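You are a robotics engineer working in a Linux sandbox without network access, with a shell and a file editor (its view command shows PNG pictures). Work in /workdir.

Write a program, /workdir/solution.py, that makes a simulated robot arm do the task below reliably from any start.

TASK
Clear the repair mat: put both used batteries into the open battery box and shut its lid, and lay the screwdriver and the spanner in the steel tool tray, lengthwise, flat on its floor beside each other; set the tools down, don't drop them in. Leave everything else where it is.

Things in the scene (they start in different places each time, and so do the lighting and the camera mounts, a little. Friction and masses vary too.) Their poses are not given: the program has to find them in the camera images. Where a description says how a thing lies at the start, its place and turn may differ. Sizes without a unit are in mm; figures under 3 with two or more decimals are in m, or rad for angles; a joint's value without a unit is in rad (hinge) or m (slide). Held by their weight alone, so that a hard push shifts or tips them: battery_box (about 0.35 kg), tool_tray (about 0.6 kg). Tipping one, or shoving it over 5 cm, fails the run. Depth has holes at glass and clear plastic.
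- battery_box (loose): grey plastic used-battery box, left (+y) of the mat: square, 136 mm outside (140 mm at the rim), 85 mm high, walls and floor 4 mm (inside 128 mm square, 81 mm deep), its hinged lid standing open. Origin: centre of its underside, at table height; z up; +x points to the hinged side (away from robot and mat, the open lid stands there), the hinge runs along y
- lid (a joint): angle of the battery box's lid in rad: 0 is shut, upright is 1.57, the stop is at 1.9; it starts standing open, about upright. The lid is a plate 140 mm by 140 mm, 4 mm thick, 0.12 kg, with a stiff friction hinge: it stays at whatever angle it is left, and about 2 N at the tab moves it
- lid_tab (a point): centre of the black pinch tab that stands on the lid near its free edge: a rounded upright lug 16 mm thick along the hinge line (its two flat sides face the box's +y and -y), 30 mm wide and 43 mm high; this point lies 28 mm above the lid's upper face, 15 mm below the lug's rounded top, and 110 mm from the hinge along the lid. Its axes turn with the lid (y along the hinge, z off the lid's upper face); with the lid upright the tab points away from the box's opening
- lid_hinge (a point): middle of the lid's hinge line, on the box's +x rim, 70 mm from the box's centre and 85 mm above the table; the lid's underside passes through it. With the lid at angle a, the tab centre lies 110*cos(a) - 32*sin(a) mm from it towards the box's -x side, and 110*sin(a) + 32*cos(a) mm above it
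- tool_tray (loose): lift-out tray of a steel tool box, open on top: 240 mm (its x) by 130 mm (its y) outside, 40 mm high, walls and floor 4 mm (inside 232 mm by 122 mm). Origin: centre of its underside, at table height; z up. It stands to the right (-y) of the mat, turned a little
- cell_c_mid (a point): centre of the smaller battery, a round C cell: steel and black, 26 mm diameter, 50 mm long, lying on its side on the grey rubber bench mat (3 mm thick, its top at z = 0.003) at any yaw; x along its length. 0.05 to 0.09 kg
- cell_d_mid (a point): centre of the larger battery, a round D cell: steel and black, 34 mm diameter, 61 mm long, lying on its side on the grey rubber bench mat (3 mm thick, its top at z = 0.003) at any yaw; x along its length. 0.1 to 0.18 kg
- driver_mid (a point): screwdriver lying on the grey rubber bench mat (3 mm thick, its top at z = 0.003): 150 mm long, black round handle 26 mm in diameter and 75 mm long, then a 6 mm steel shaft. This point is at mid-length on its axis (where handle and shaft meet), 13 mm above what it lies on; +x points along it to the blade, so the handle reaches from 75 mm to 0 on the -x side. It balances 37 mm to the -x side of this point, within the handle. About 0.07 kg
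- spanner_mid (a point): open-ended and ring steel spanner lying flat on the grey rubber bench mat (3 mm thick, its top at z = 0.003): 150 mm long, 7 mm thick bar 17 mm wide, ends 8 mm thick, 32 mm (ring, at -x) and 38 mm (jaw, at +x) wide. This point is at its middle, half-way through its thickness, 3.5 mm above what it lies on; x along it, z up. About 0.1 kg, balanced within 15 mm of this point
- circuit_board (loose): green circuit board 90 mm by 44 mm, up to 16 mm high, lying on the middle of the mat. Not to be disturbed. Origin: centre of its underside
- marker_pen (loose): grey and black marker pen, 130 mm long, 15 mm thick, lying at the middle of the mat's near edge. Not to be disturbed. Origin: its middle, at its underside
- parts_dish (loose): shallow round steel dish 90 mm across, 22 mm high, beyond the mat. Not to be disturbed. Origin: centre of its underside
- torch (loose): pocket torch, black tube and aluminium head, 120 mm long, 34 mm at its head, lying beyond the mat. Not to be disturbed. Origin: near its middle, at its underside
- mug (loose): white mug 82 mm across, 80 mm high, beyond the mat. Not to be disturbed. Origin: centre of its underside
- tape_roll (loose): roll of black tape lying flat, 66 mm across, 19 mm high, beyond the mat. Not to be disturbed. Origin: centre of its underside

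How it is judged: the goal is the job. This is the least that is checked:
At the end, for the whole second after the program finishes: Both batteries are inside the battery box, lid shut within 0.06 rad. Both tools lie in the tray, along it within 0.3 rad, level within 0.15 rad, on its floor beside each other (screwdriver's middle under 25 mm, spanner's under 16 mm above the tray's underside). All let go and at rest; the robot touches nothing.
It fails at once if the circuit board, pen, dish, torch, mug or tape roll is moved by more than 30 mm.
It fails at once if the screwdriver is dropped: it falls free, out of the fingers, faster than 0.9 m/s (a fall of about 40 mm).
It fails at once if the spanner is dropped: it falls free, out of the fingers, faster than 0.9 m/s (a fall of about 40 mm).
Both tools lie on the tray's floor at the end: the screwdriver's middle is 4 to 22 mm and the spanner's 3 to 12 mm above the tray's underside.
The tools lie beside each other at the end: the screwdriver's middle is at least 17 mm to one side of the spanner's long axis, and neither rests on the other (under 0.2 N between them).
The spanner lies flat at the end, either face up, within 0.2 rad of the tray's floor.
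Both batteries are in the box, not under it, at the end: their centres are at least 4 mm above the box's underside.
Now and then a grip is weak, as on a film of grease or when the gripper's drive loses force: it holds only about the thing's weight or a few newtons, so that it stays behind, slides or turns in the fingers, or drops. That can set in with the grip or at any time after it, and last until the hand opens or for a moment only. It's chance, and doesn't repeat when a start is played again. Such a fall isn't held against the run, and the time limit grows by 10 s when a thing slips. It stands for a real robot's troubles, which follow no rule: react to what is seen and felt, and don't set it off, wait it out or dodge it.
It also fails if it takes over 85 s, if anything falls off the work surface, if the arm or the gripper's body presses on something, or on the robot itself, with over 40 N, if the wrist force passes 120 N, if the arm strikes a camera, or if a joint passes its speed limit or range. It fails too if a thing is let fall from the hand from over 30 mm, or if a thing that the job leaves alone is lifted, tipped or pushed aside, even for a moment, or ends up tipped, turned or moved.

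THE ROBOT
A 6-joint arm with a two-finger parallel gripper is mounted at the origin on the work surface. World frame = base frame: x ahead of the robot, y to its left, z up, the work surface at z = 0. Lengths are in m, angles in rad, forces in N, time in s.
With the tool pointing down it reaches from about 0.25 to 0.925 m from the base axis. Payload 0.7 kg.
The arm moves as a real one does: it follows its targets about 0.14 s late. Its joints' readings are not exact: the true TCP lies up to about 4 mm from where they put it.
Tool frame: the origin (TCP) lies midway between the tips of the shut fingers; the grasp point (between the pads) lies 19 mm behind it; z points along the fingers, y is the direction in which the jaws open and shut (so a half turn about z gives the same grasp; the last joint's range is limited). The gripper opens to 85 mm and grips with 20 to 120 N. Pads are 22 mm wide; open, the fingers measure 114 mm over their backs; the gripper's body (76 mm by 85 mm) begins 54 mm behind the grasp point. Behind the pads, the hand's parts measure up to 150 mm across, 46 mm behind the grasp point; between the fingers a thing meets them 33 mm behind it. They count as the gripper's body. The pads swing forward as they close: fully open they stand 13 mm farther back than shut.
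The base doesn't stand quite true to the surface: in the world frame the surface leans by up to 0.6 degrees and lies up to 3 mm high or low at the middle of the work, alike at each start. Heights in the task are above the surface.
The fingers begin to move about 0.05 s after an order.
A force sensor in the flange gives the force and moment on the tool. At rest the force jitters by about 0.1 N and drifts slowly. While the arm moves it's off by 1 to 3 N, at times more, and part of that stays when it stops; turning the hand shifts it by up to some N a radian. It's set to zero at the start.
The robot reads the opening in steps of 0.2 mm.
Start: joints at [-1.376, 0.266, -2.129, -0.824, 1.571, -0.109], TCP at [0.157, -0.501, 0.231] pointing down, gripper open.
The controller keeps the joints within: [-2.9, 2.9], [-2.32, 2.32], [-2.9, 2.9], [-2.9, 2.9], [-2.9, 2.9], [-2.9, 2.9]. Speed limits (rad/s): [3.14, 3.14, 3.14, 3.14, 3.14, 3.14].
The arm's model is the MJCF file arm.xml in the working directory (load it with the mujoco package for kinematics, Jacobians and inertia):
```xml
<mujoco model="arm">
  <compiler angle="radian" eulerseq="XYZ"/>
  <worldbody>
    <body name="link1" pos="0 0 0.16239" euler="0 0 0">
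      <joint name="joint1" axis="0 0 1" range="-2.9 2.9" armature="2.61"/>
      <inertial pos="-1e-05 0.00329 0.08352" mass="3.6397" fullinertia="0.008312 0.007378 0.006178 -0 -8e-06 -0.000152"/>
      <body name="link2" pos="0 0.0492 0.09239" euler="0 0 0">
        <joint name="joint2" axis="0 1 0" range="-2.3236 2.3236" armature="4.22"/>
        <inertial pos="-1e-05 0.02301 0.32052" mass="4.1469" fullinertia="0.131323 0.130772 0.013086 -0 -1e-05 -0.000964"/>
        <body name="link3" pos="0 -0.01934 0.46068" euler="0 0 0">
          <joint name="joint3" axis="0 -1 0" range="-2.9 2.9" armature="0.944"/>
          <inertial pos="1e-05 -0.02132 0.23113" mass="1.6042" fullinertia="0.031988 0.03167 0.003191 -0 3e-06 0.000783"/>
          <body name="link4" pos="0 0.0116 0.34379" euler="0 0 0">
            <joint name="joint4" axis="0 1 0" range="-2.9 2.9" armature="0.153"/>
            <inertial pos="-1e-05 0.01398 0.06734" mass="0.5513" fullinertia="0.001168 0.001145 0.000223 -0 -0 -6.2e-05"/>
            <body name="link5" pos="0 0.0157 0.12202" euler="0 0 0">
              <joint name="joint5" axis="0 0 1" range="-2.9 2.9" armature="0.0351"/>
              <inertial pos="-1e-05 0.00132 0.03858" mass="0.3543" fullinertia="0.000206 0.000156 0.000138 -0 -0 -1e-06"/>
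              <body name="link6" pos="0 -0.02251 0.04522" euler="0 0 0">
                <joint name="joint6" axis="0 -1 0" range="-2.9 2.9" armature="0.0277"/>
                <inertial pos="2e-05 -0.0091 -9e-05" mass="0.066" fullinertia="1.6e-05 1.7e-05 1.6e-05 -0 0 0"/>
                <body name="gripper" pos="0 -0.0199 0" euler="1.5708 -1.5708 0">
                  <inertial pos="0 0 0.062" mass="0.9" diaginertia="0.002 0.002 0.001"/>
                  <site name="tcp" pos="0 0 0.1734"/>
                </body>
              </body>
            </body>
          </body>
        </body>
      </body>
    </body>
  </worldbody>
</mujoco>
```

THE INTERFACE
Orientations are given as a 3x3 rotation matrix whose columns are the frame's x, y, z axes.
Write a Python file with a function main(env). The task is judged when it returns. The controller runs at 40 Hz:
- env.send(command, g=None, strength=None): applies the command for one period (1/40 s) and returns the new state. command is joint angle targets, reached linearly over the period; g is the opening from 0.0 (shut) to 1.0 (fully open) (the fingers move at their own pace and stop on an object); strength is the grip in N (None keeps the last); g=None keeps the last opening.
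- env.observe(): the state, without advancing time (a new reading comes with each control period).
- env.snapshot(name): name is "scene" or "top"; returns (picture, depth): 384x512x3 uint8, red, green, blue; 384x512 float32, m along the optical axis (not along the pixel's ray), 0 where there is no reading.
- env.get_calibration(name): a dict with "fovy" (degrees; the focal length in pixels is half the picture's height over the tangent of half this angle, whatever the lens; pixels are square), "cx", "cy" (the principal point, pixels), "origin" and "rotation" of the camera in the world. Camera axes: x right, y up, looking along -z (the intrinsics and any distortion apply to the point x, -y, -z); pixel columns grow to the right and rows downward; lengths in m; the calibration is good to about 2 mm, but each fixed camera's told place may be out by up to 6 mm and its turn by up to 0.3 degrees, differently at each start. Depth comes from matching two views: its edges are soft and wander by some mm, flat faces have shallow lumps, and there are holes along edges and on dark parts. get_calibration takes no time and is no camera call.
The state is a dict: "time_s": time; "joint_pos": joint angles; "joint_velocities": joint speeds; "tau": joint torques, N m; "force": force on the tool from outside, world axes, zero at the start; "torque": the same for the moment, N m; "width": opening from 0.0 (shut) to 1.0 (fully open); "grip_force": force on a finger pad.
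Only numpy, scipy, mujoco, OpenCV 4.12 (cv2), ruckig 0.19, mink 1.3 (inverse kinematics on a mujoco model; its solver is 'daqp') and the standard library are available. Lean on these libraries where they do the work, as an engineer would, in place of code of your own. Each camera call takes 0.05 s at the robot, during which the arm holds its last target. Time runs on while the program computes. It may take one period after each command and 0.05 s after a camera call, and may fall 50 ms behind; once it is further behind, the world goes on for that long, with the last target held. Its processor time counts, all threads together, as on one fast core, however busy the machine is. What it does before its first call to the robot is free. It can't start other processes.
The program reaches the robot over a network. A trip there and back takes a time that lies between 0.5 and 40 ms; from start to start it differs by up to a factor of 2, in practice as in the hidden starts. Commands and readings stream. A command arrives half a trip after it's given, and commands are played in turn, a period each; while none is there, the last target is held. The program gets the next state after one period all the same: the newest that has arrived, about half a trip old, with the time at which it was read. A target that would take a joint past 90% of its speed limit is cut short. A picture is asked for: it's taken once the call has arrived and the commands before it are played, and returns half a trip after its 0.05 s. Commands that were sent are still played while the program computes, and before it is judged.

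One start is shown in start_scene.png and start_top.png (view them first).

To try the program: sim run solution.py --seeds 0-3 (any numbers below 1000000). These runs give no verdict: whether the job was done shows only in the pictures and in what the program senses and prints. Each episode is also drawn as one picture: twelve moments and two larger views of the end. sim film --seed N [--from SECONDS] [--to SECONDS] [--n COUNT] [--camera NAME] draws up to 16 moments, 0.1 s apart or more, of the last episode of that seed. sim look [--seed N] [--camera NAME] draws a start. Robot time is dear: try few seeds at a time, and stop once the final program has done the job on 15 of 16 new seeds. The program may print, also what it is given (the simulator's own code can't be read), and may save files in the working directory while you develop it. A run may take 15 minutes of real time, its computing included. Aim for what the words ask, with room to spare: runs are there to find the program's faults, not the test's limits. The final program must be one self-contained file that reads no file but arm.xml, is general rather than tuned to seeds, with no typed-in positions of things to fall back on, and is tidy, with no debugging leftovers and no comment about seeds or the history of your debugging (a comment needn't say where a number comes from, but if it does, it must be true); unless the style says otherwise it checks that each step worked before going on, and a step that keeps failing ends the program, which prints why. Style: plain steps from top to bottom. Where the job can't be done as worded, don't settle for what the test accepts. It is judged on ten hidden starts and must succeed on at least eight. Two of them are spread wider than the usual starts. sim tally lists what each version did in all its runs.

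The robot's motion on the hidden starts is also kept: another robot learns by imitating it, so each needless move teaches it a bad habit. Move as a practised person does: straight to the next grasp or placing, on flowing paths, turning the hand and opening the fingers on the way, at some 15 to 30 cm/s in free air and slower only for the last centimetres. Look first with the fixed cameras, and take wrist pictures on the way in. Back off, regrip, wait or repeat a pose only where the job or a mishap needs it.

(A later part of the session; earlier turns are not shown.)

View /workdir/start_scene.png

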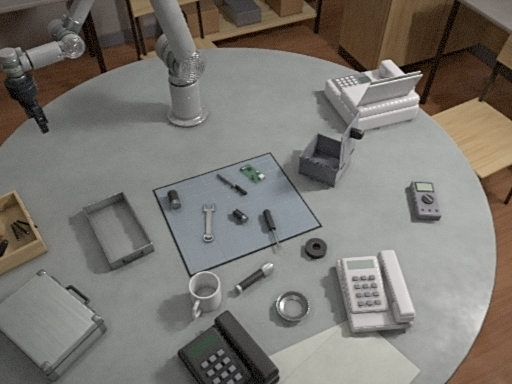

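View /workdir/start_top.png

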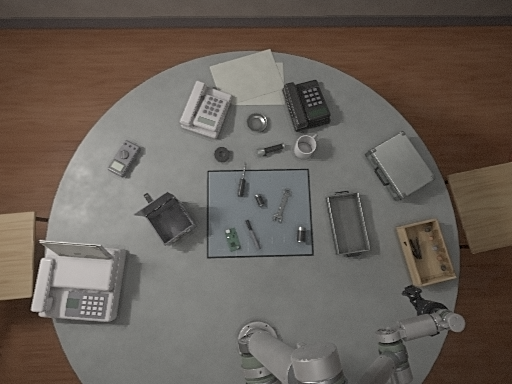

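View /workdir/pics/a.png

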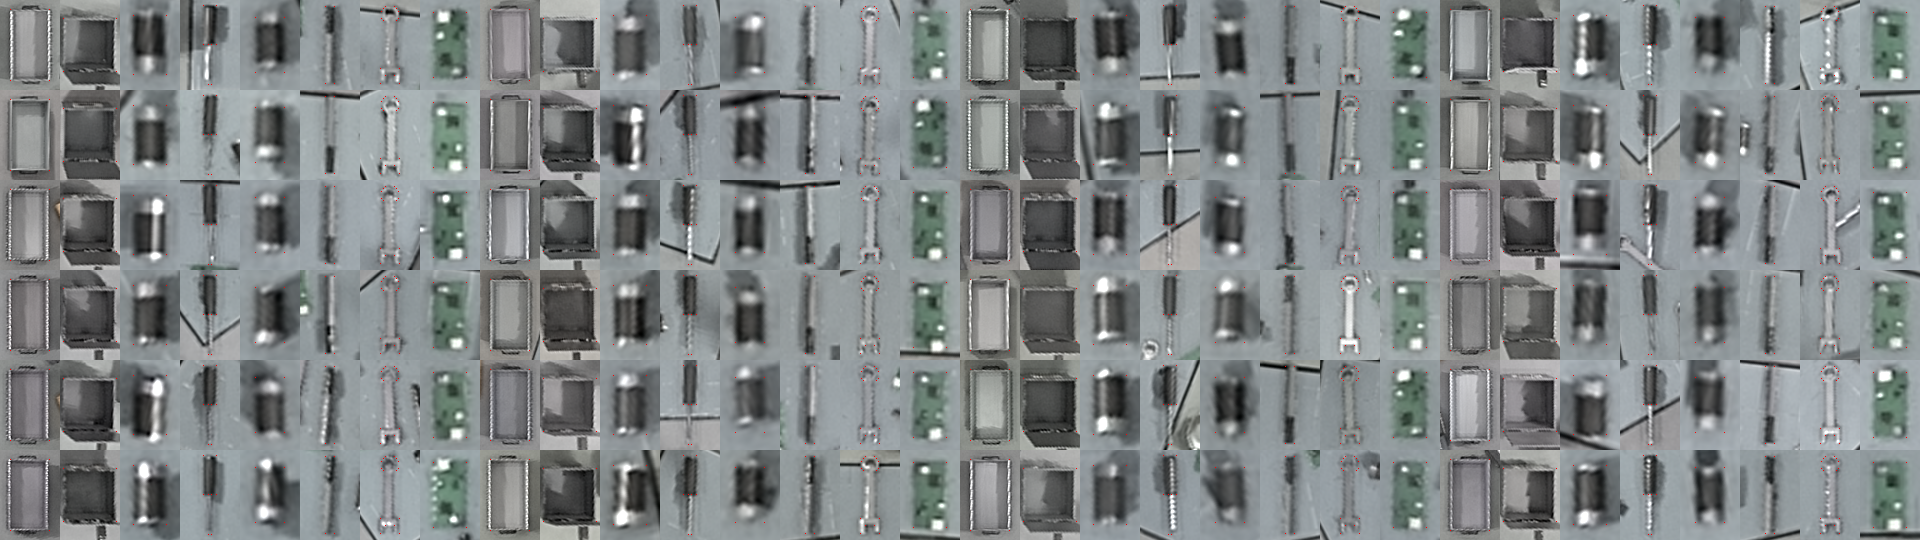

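View /workdir/pics/film_32_5.png

```bash
cd /workdir; python dev/log.py 5 25.9 27.6 4; python dev/log.py 5 33.3 39.6 4; python dev/log.py 5 5.7 6.5 2; python - <<'E'
import pickle,numpy as np
np.set_printoptions(precision=2,suppress=True)
for s in (4,5,6):
    L=pickle.load(open('data/sr%d.pkl'%s,'rb'))['log']; v=abs(np.diff(L[:,18:],axis=0))*40
    print(v.max(0),L[v.argmax(0),0],L[:,18:].min(0),L[:,18:].max(0))
E
```

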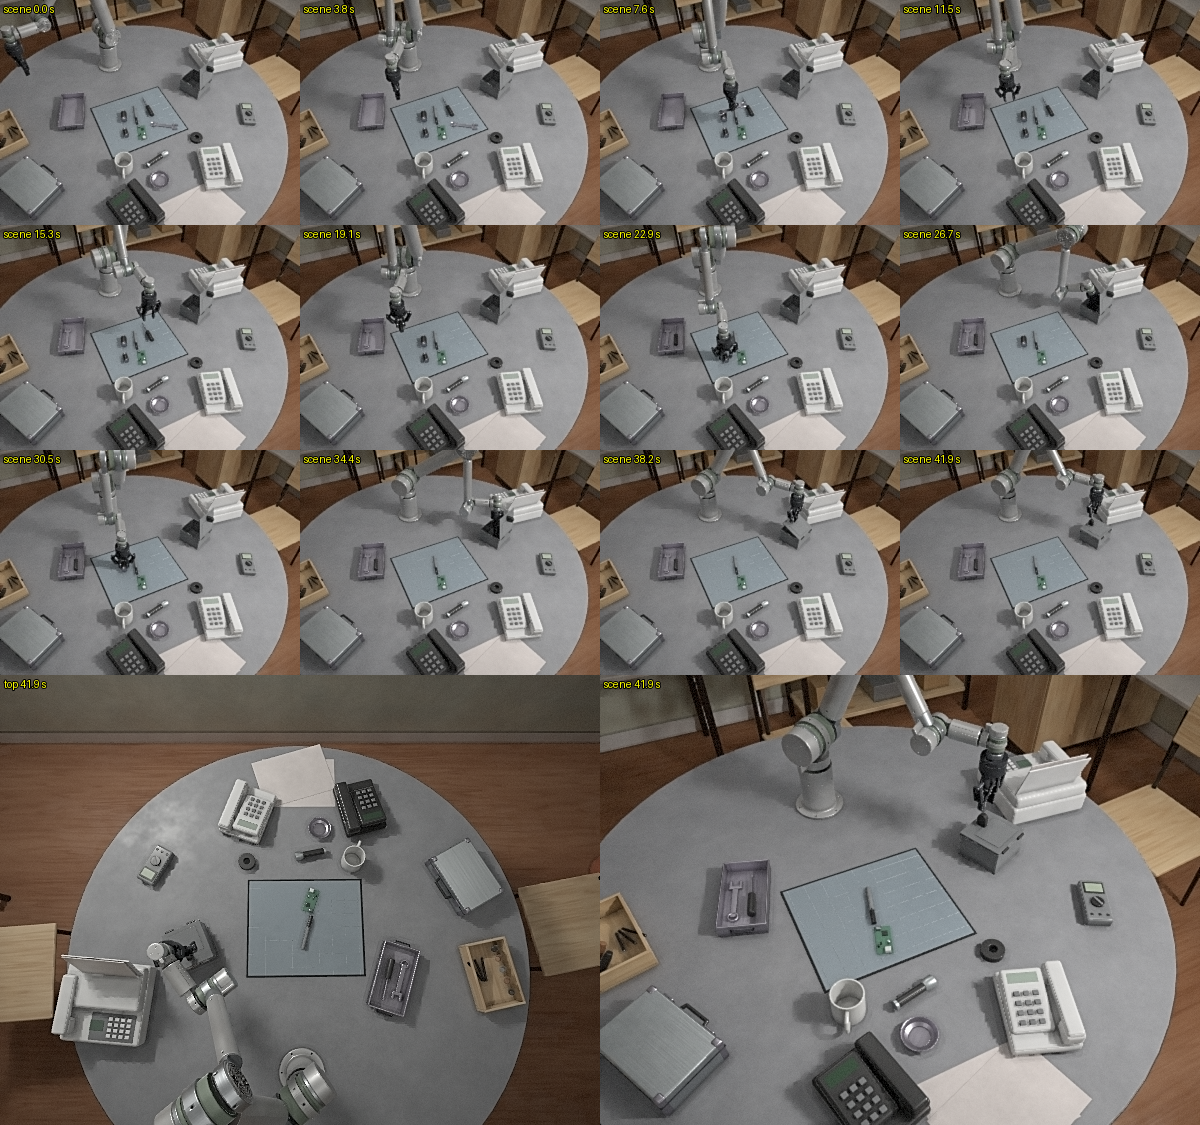

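```text
t | cmd xyz yaw roll | tcp xyz | F | w grip
25.91 | 441 412 78.6 -0.37 0.50 | 437.6 397.6 104.4 | -3.2 -3.3 -1.1 | 24.1 49.9
26.01 | 444 419 63.8 -0.37 0.50 | 439.0 408.2 89.9 | -2.2 -4.0 -1.2 | 24.1 49.9
26.11 | 447 424 52.3 -0.37 0.50 | 442.1 415.4 74.6 | -2.5 -3.6 -0.8 | 24.1 49.9
26.21 | 449 427 43.0 -0.37 0.50 | 445.1 421.0 61.2 | -2.9 -3.6 -1.1 | 24.1 49.9
26.31 | 451 431 34.0 -0.37 0.50 | 447.8 425.5 50.4 | -2.3 -3.7 -1.2 | 24.1 49.9
26.41 | 453 435 25.4 -0.37 0.50 | 450.2 429.4 40.8 | -1.9 -4.0 -1.7 | 24.1 49.9
26.51 | 455 437 19.6 -0.37 0.50 | 452.3 433.0 31.3 | -2.1 -3.5 -1.6 | 24.1 49.9
26.61 | 455 438 17.8 -0.37 0.50 | 453.8 435.9 23.3 | -2.0 -3.1 -1.8 | 24.1 49.9
26.71 | 455 438 17.7 -0.37 0.50 | 454.5 437.4 19.0 | -2.4 -3.9 -1.5 | 24.1 49.9
26.81 | 455 438 17.7 -0.37 0.50 | 454.9 437.9 18.0 | -2.7 -3.7 -1.3 | 24.1 49.9
26.91 | 455 438 17.7 -0.37 0.50 | 455.2 438.1 18.1 | -2.6 -3.7 -1.3 | 29.9 1.1
27.01 | 455 438 19.1 -0.37 0.50 | 455.3 438.2 18.3 | -2.1 -3.8 -0.6 | 33.0 0.0
27.11 | 453 433 28.7 -0.37 0.50 | 455.3 438.2 18.3 | -2.1 -3.9 -0.5 | 33.0 0.0
27.21 | 448 425 49.4 -0.37 0.50 | 453.8 437.2 21.7 | -2.1 -2.6 -1.0 | 33.0 0.0
27.31 | 442 414 74.4 -0.37 0.50 | 448.3 432.1 35.7 | -2.3 -2.5 -2.0 | 33.0 0.0
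27.41 | 437 402 97.5 -0.37 0.50 | 443.4 423.5 58.2 | -1.6 -4.1 -1.8 | 33.0 0.0
27.51 | 436 382 112.4 -0.37 0.48 | 438.8 412.5 82.5 | -2.1 -3.0 0.3 | 33.2 0.0
t | cmd xyz yaw roll | tcp xyz | F | w grip
33.30 | 457 385 68.9 1.20 -0.50 | 448.7 383.0 93.8 | -1.5 -4.0 -1.3 | 32.3 49.7
33.40 | 462 384 59.7 1.20 -0.50 | 453.4 385.2 78.7 | -2.8 -4.6 -1.9 | 32.3 49.7
33.50 | 464 384 55.4 1.20 -0.50 | 458.5 384.2 66.4 | -2.5 -3.8 -2.2 | 32.3 49.7
33.60 | 465 383 52.3 1.20 -0.50 | 462.0 383.5 59.0 | -1.6 -3.8 -1.9 | 32.3 49.7
33.70 | 467 383 49.1 1.20 -0.50 | 464.2 383.3 55.0 | -1.7 -4.0 -1.7 | 32.3 49.7
33.80 | 468 383 46.0 1.20 -0.50 | 465.9 383.2 51.8 | -2.6 -4.9 -1.5 | 32.3 49.7
33.90 | 470 382 42.8 1.20 -0.50 | 467.4 382.9 48.4 | -2.2 -4.1 -1.9 | 32.3 49.7
34.00 | 471 382 39.7 1.20 -0.50 | 468.9 382.5 45.0 | -2.5 -4.0 -1.0 | 32.3 49.7
34.10 | 473 381 36.6 1.20 -0.50 | 470.4 382.1 41.7 | -2.4 -3.3 -1.7 | 32.3 49.7
34.20 | 474 381 33.4 1.20 -0.50 | 471.9 381.7 38.4 | -2.1 -3.8 -1.2 | 32.3 49.7
34.30 | 476 381 30.3 1.20 -0.50 | 473.4 381.3 35.2 | -2.2 -3.7 -1.5 | 32.3 49.7
34.40 | 477 380 27.2 1.20 -0.50 | 474.9 380.9 32.0 | -2.7 -4.0 -2.1 | 32.3 49.7
34.50 | 479 380 24.0 1.20 -0.50 | 476.4 380.5 28.9 | -2.3 -3.6 -1.4 | 32.3 49.7
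34.60 | 480 380 21.3 1.20 -0.50 | 477.9 380.2 25.7 | -2.3 -3.6 -1.7 | 32.3 49.7
34.70 | 481 380 19.9 1.20 -0.50 | 479.3 379.8 22.8 | -2.4 -3.7 -1.7 | 32.3 49.7
34.80 | 481 379 19.7 1.20 -0.50 | 480.2 379.5 20.6 | -1.7 -4.1 -1.8 | 32.3 49.7
34.90 | 481 379 19.7 1.20 -0.50 | 480.6 379.4 19.7 | -2.2 -3.7 -1.6 | 32.3 49.7
35.00 | 481 379 19.7 1.20 -0.50 | 480.8 379.5 19.7 | -2.2 -3.9 -1.8 | 32.3 49.7
35.10 | 481 379 19.8 1.20 -0.50 | 480.9 379.6 19.9 | -2.5 -4.2 -0.1 | 40.9 0.0
35.20 | 479 380 23.0 1.20 -0.50 | 480.9 379.6 19.9 | -2.3 -3.9 -0.5 | 40.9 0.0
35.30 | 474 381 34.1 1.20 -0.50 | 481.0 379.7 20.1 | -2.4 -4.2 -1.3 | 40.9 0.0
35.40 | 466 383 51.0 1.20 -0.50 | 479.4 379.1 25.8 | -1.5 -3.5 -1.1 | 40.9 0.0
35.50 | 457 385 69.0 1.20 -0.50 | 473.3 380.1 39.8 | -1.3 -4.2 -1.8 | 40.9 0.0
35.60 | 449 387 86.9 1.20 -0.50 | 465.6 382.5 57.4 | -3.2 -4.2 -1.2 | 40.9 0.0
35.70 | 441 389 105.6 1.18 -0.49 | 457.2 384.9 75.5 | -2.3 -4.2 0.0 | 40.9 0.0
35.80 | 438 390 126.0 1.10 -0.44 | 449.3 386.5 93.2 | -2.0 -4.2 -1.5 | 40.9 0.0
35.90 | 437 390 147.9 0.98 -0.36 | 441.1 386.4 109.7 | -1.5 -3.9 -1.5 | 41.2 0.0
36.00 | 437 390 170.0 0.86 -0.28 | 436.6 389.5 130.2 | -2.7 -3.8 -0.7 | 41.4 0.0
36.10 | 437 390 192.2 0.73 -0.20 | 436.4 390.9 153.3 | -1.2 -2.7 -1.3 | 41.4 0.0
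36.20 | 437 390 214.3 0.60 -0.12 | 436.5 391.0 176.1 | -0.5 -3.7 -0.0 | 41.6 0.0
36.30 | 440 391 234.9 0.49 -0.05 | 436.5 390.9 198.5 | -1.2 -2.9 0.4 | 41.9 0.0
36.40 | 452 397 249.4 0.43 -0.01 | 438.0 391.2 220.2 | -0.1 -4.1 0.0 | 41.9 0.0
36.50 | 474 408 255.0 0.41 -0.00 | 445.6 394.6 238.7 | -2.0 -4.6 0.6 | 42.1 0.0
36.60 | 496 420 251.8 0.41 0.00 | 461.9 402.8 252.9 | -2.2 -5.2 2.2 | 42.1 0.0
36.70 | 511 427 240.8 0.41 0.00 | 483.1 413.9 257.0 | -1.6 -3.5 1.0 | 42.1 0.0
36.80 | 515 429 224.8 0.41 0.00 | 501.0 423.1 250.0 | -1.3 -4.8 1.1 | 42.1 0.0
36.90 | 513 428 210.4 0.41 0.00 | 509.6 427.3 235.3 | -1.2 -3.4 0.5 | 42.1 0.0
37.00 | 505 425 203.5 0.41 0.00 | 513.6 429.7 222.5 | -0.3 -2.8 0.5 | 42.1 0.0
37.10 | 494 420 201.1 0.41 0.00 | 510.1 427.3 211.7 | -1.1 -3.6 -0.9 | 42.1 0.0
37.20 | 482 415 198.1 0.41 0.00 | 502.3 421.8 203.0 | -1.2 -3.2 -0.1 | 42.1 0.0
37.30 | 471 410 193.9 0.41 0.00 | 492.6 416.2 199.1 | -0.7 -2.1 1.8 | 42.1 0.6
37.40 | 460 406 188.3 0.41 0.00 | 481.9 411.4 196.2 | -1.1 -2.6 0.8 | 42.1 0.6
37.50 | 450 401 181.5 0.41 0.00 | 471.0 406.8 191.6 | -0.6 -2.7 2.3 | 42.1 0.6
37.60 | 441 397 173.6 0.41 0.00 | 460.6 402.2 185.6 | -1.5 -2.7 1.9 | 42.1 0.5
37.70 | 432 393 164.6 0.41 0.00 | 450.8 397.9 178.3 | -1.6 -3.0 1.8 | 42.1 0.5
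37.80 | 425 390 154.6 0.41 0.00 | 441.8 394.0 171.1 | -0.5 -3.0 0.1 | 42.1 0.4
37.90 | 418 387 143.8 0.41 0.00 | 434.2 390.8 164.3 | 0.0 -2.7 0.9 | 42.1 0.4
38.00 | 413 385 132.3 0.41 0.00 | 427.1 387.8 154.5 | -1.4 -2.8 1.9 | 42.1 0.4
38.10 | 409 383 120.2 0.41 0.00 | 420.9 385.2 143.3 | -2.2 -3.5 1.5 | 42.1 0.4
38.20 | 406 381 107.8 0.41 0.00 | 416.0 383.1 131.5 | -2.4 -3.5 0.8 | 42.1 0.4
38.30 | 404 381 97.2 0.41 0.00 | 412.2 381.5 119.2 | -1.1 -4.1 0.6 | 42.1 0.3
38.40 | 403 380 91.5 0.41 0.00 | 409.5 380.3 107.3 | -1.6 -3.7 -0.1 | 42.1 0.3
38.50 | 403 380 89.5 0.41 0.00 | 407.8 379.7 98.5 | -0.3 -3.8 0.1 | 42.1 0.2
38.60 | 403 380 88.1 0.41 0.00 | 406.1 379.6 93.1 | -0.5 -4.5 0.3 | 42.1 0.2
38.70 | 403 380 86.7 0.41 0.00 | 404.9 380.0 90.4 | -0.7 -3.9 0.5 | 42.1 0.2
38.80 | 403 380 85.3 0.41 0.00 | 404.2 380.3 88.5 | -1.2 -3.8 0.9 | 42.1 0.2
38.90 | 404 380 89.9 0.41 0.00 | 404.4 380.8 87.9 | -4.4 -7.2 12.4 | 42.1 6.1
39.00 | 404 380 92.9 0.41 0.00 | 404.5 380.9 87.9 | -1.3 -5.1 11.5 | 42.1 5.7
39.10 | 404 380 106.9 0.41 0.00 | 403.0 379.8 88.1 | -0.6 -3.8 0.4 | 42.1 0.2
39.20 | 404 380 131.3 0.41 0.00 | 400.3 377.8 93.7 | -1.9 -3.8 -0.9 | 42.1 0.0
39.30 | 404 380 151.6 0.41 0.00 | 400.5 378.1 112.0 | -1.4 -3.4 -0.0 | 42.1 0.0
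39.40 | 404 380 159.3 0.41 0.00 | 401.6 379.0 134.8 | -1.5 -4.2 1.3 | 42.1 0.0
39.50 | 404 380 159.9 0.41 0.00 | 402.3 379.5 150.2 | -1.3 -3.6 0.7 | 42.1 0.0
t | cmd xyz yaw roll | tcp xyz | F | w grip
5.72 | 618 89 2.4 -2.17 0.00 | 617.5 88.6 6.2 | 2.4 -0.1 0.3 | 35.1 0.0
5.77 | 618 89 1.7 -2.17 0.00 | 617.7 88.8 4.7 | 2.2 -0.3 0.3 | 35.1 0.0
5.82 | 618 89 1.0 -2.17 0.00 | 617.9 88.9 3.7 | 2.0 -0.9 0.8 | 35.1 0.0
5.87 | 618 89 8.0 -2.17 0.00 | 618.1 88.9 2.0 | -11.0 -3.2 18.9 | 35.1 9.3
5.92 | 618 89 8.0 -2.17 0.00 | 618.2 88.9 2.0 | -14.3 -3.6 20.4 | 35.1 10.0
5.97 | 618 89 5.5 -2.17 0.00 | 618.3 89.0 2.2 | 3.4 -0.1 0.7 | 35.1 0.0
6.02 | 618 89 5.5 -2.17 0.00 | 618.2 89.0 2.9 | 1.9 -0.1 0.1 | 35.1 0.0
6.07 | 618 89 5.5 -2.17 0.00 | 618.1 89.0 3.2 | 2.4 -0.6 0.2 | 32.5 0.0
6.12 | 618 89 5.5 -2.17 0.00 | 617.9 89.0 3.1 | 2.4 -0.3 -0.3 | 25.5 0.0
6.17 | 618 89 5.5 -2.17 0.00 | 618.0 89.0 3.3 | 4.1 -1.9 1.5 | 18.0 0.6
6.22 | 618 89 5.5 -2.17 0.00 | 618.0 89.0 3.6 | 0.7 -0.9 -1.3 | 15.0 51.3
6.27 | 618 89 5.5 -2.17 0.00 | 617.9 89.0 3.7 | 2.6 -0.3 -1.4 | 15.0 51.3
6.32 | 618 89 5.6 -2.17 0.00 | 617.9 89.0 4.0 | 2.0 -0.3 -1.2 | 15.0 51.3
6.37 | 618 89 6.0 -2.17 0.00 | 618.0 89.0 4.3 | 2.4 -0.3 -1.1 | 15.0 51.3
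6.42 | 618 89 7.4 -2.17 0.00 | 618.1 89.0 4.6 | 2.3 -0.1 -1.1 | 15.0 51.3
6.47 | 618 89 10.2 -2.17 0.00 | 618.2 89.0 5.1 | 2.4 -0.4 -1.4 | 15.0 51.3
[0.71 1.27 0.77 2.71 0.63 1.34] [23.11 30.11 30.38 30.16 30.48 30.16] [-1.38  0.21 -2.61 -2.23  1.09 -0.88] [ 0.84  1.08 -1.8  -0.66  1.86  1.17]
[0.73 0.88 0.78 1.98 0.81 1.55] [31.77 10.32 36.48 35.83 36.15  8.19] [-1.38  0.22 -2.52 -2.04  1.12 -0.68] [ 0.78  1.05 -1.71 -0.63  1.89  2.22]
[0.71 1.18 0.7  2.28 0.81 1.12] [25.8  29.48 30.15 29.5  29.82 29.52] [-1.38  0.2  -2.63 -2.33  1.11 -1.65] [ 0.85  1.1  -1.88 -0.74  1.9   0.99]
```

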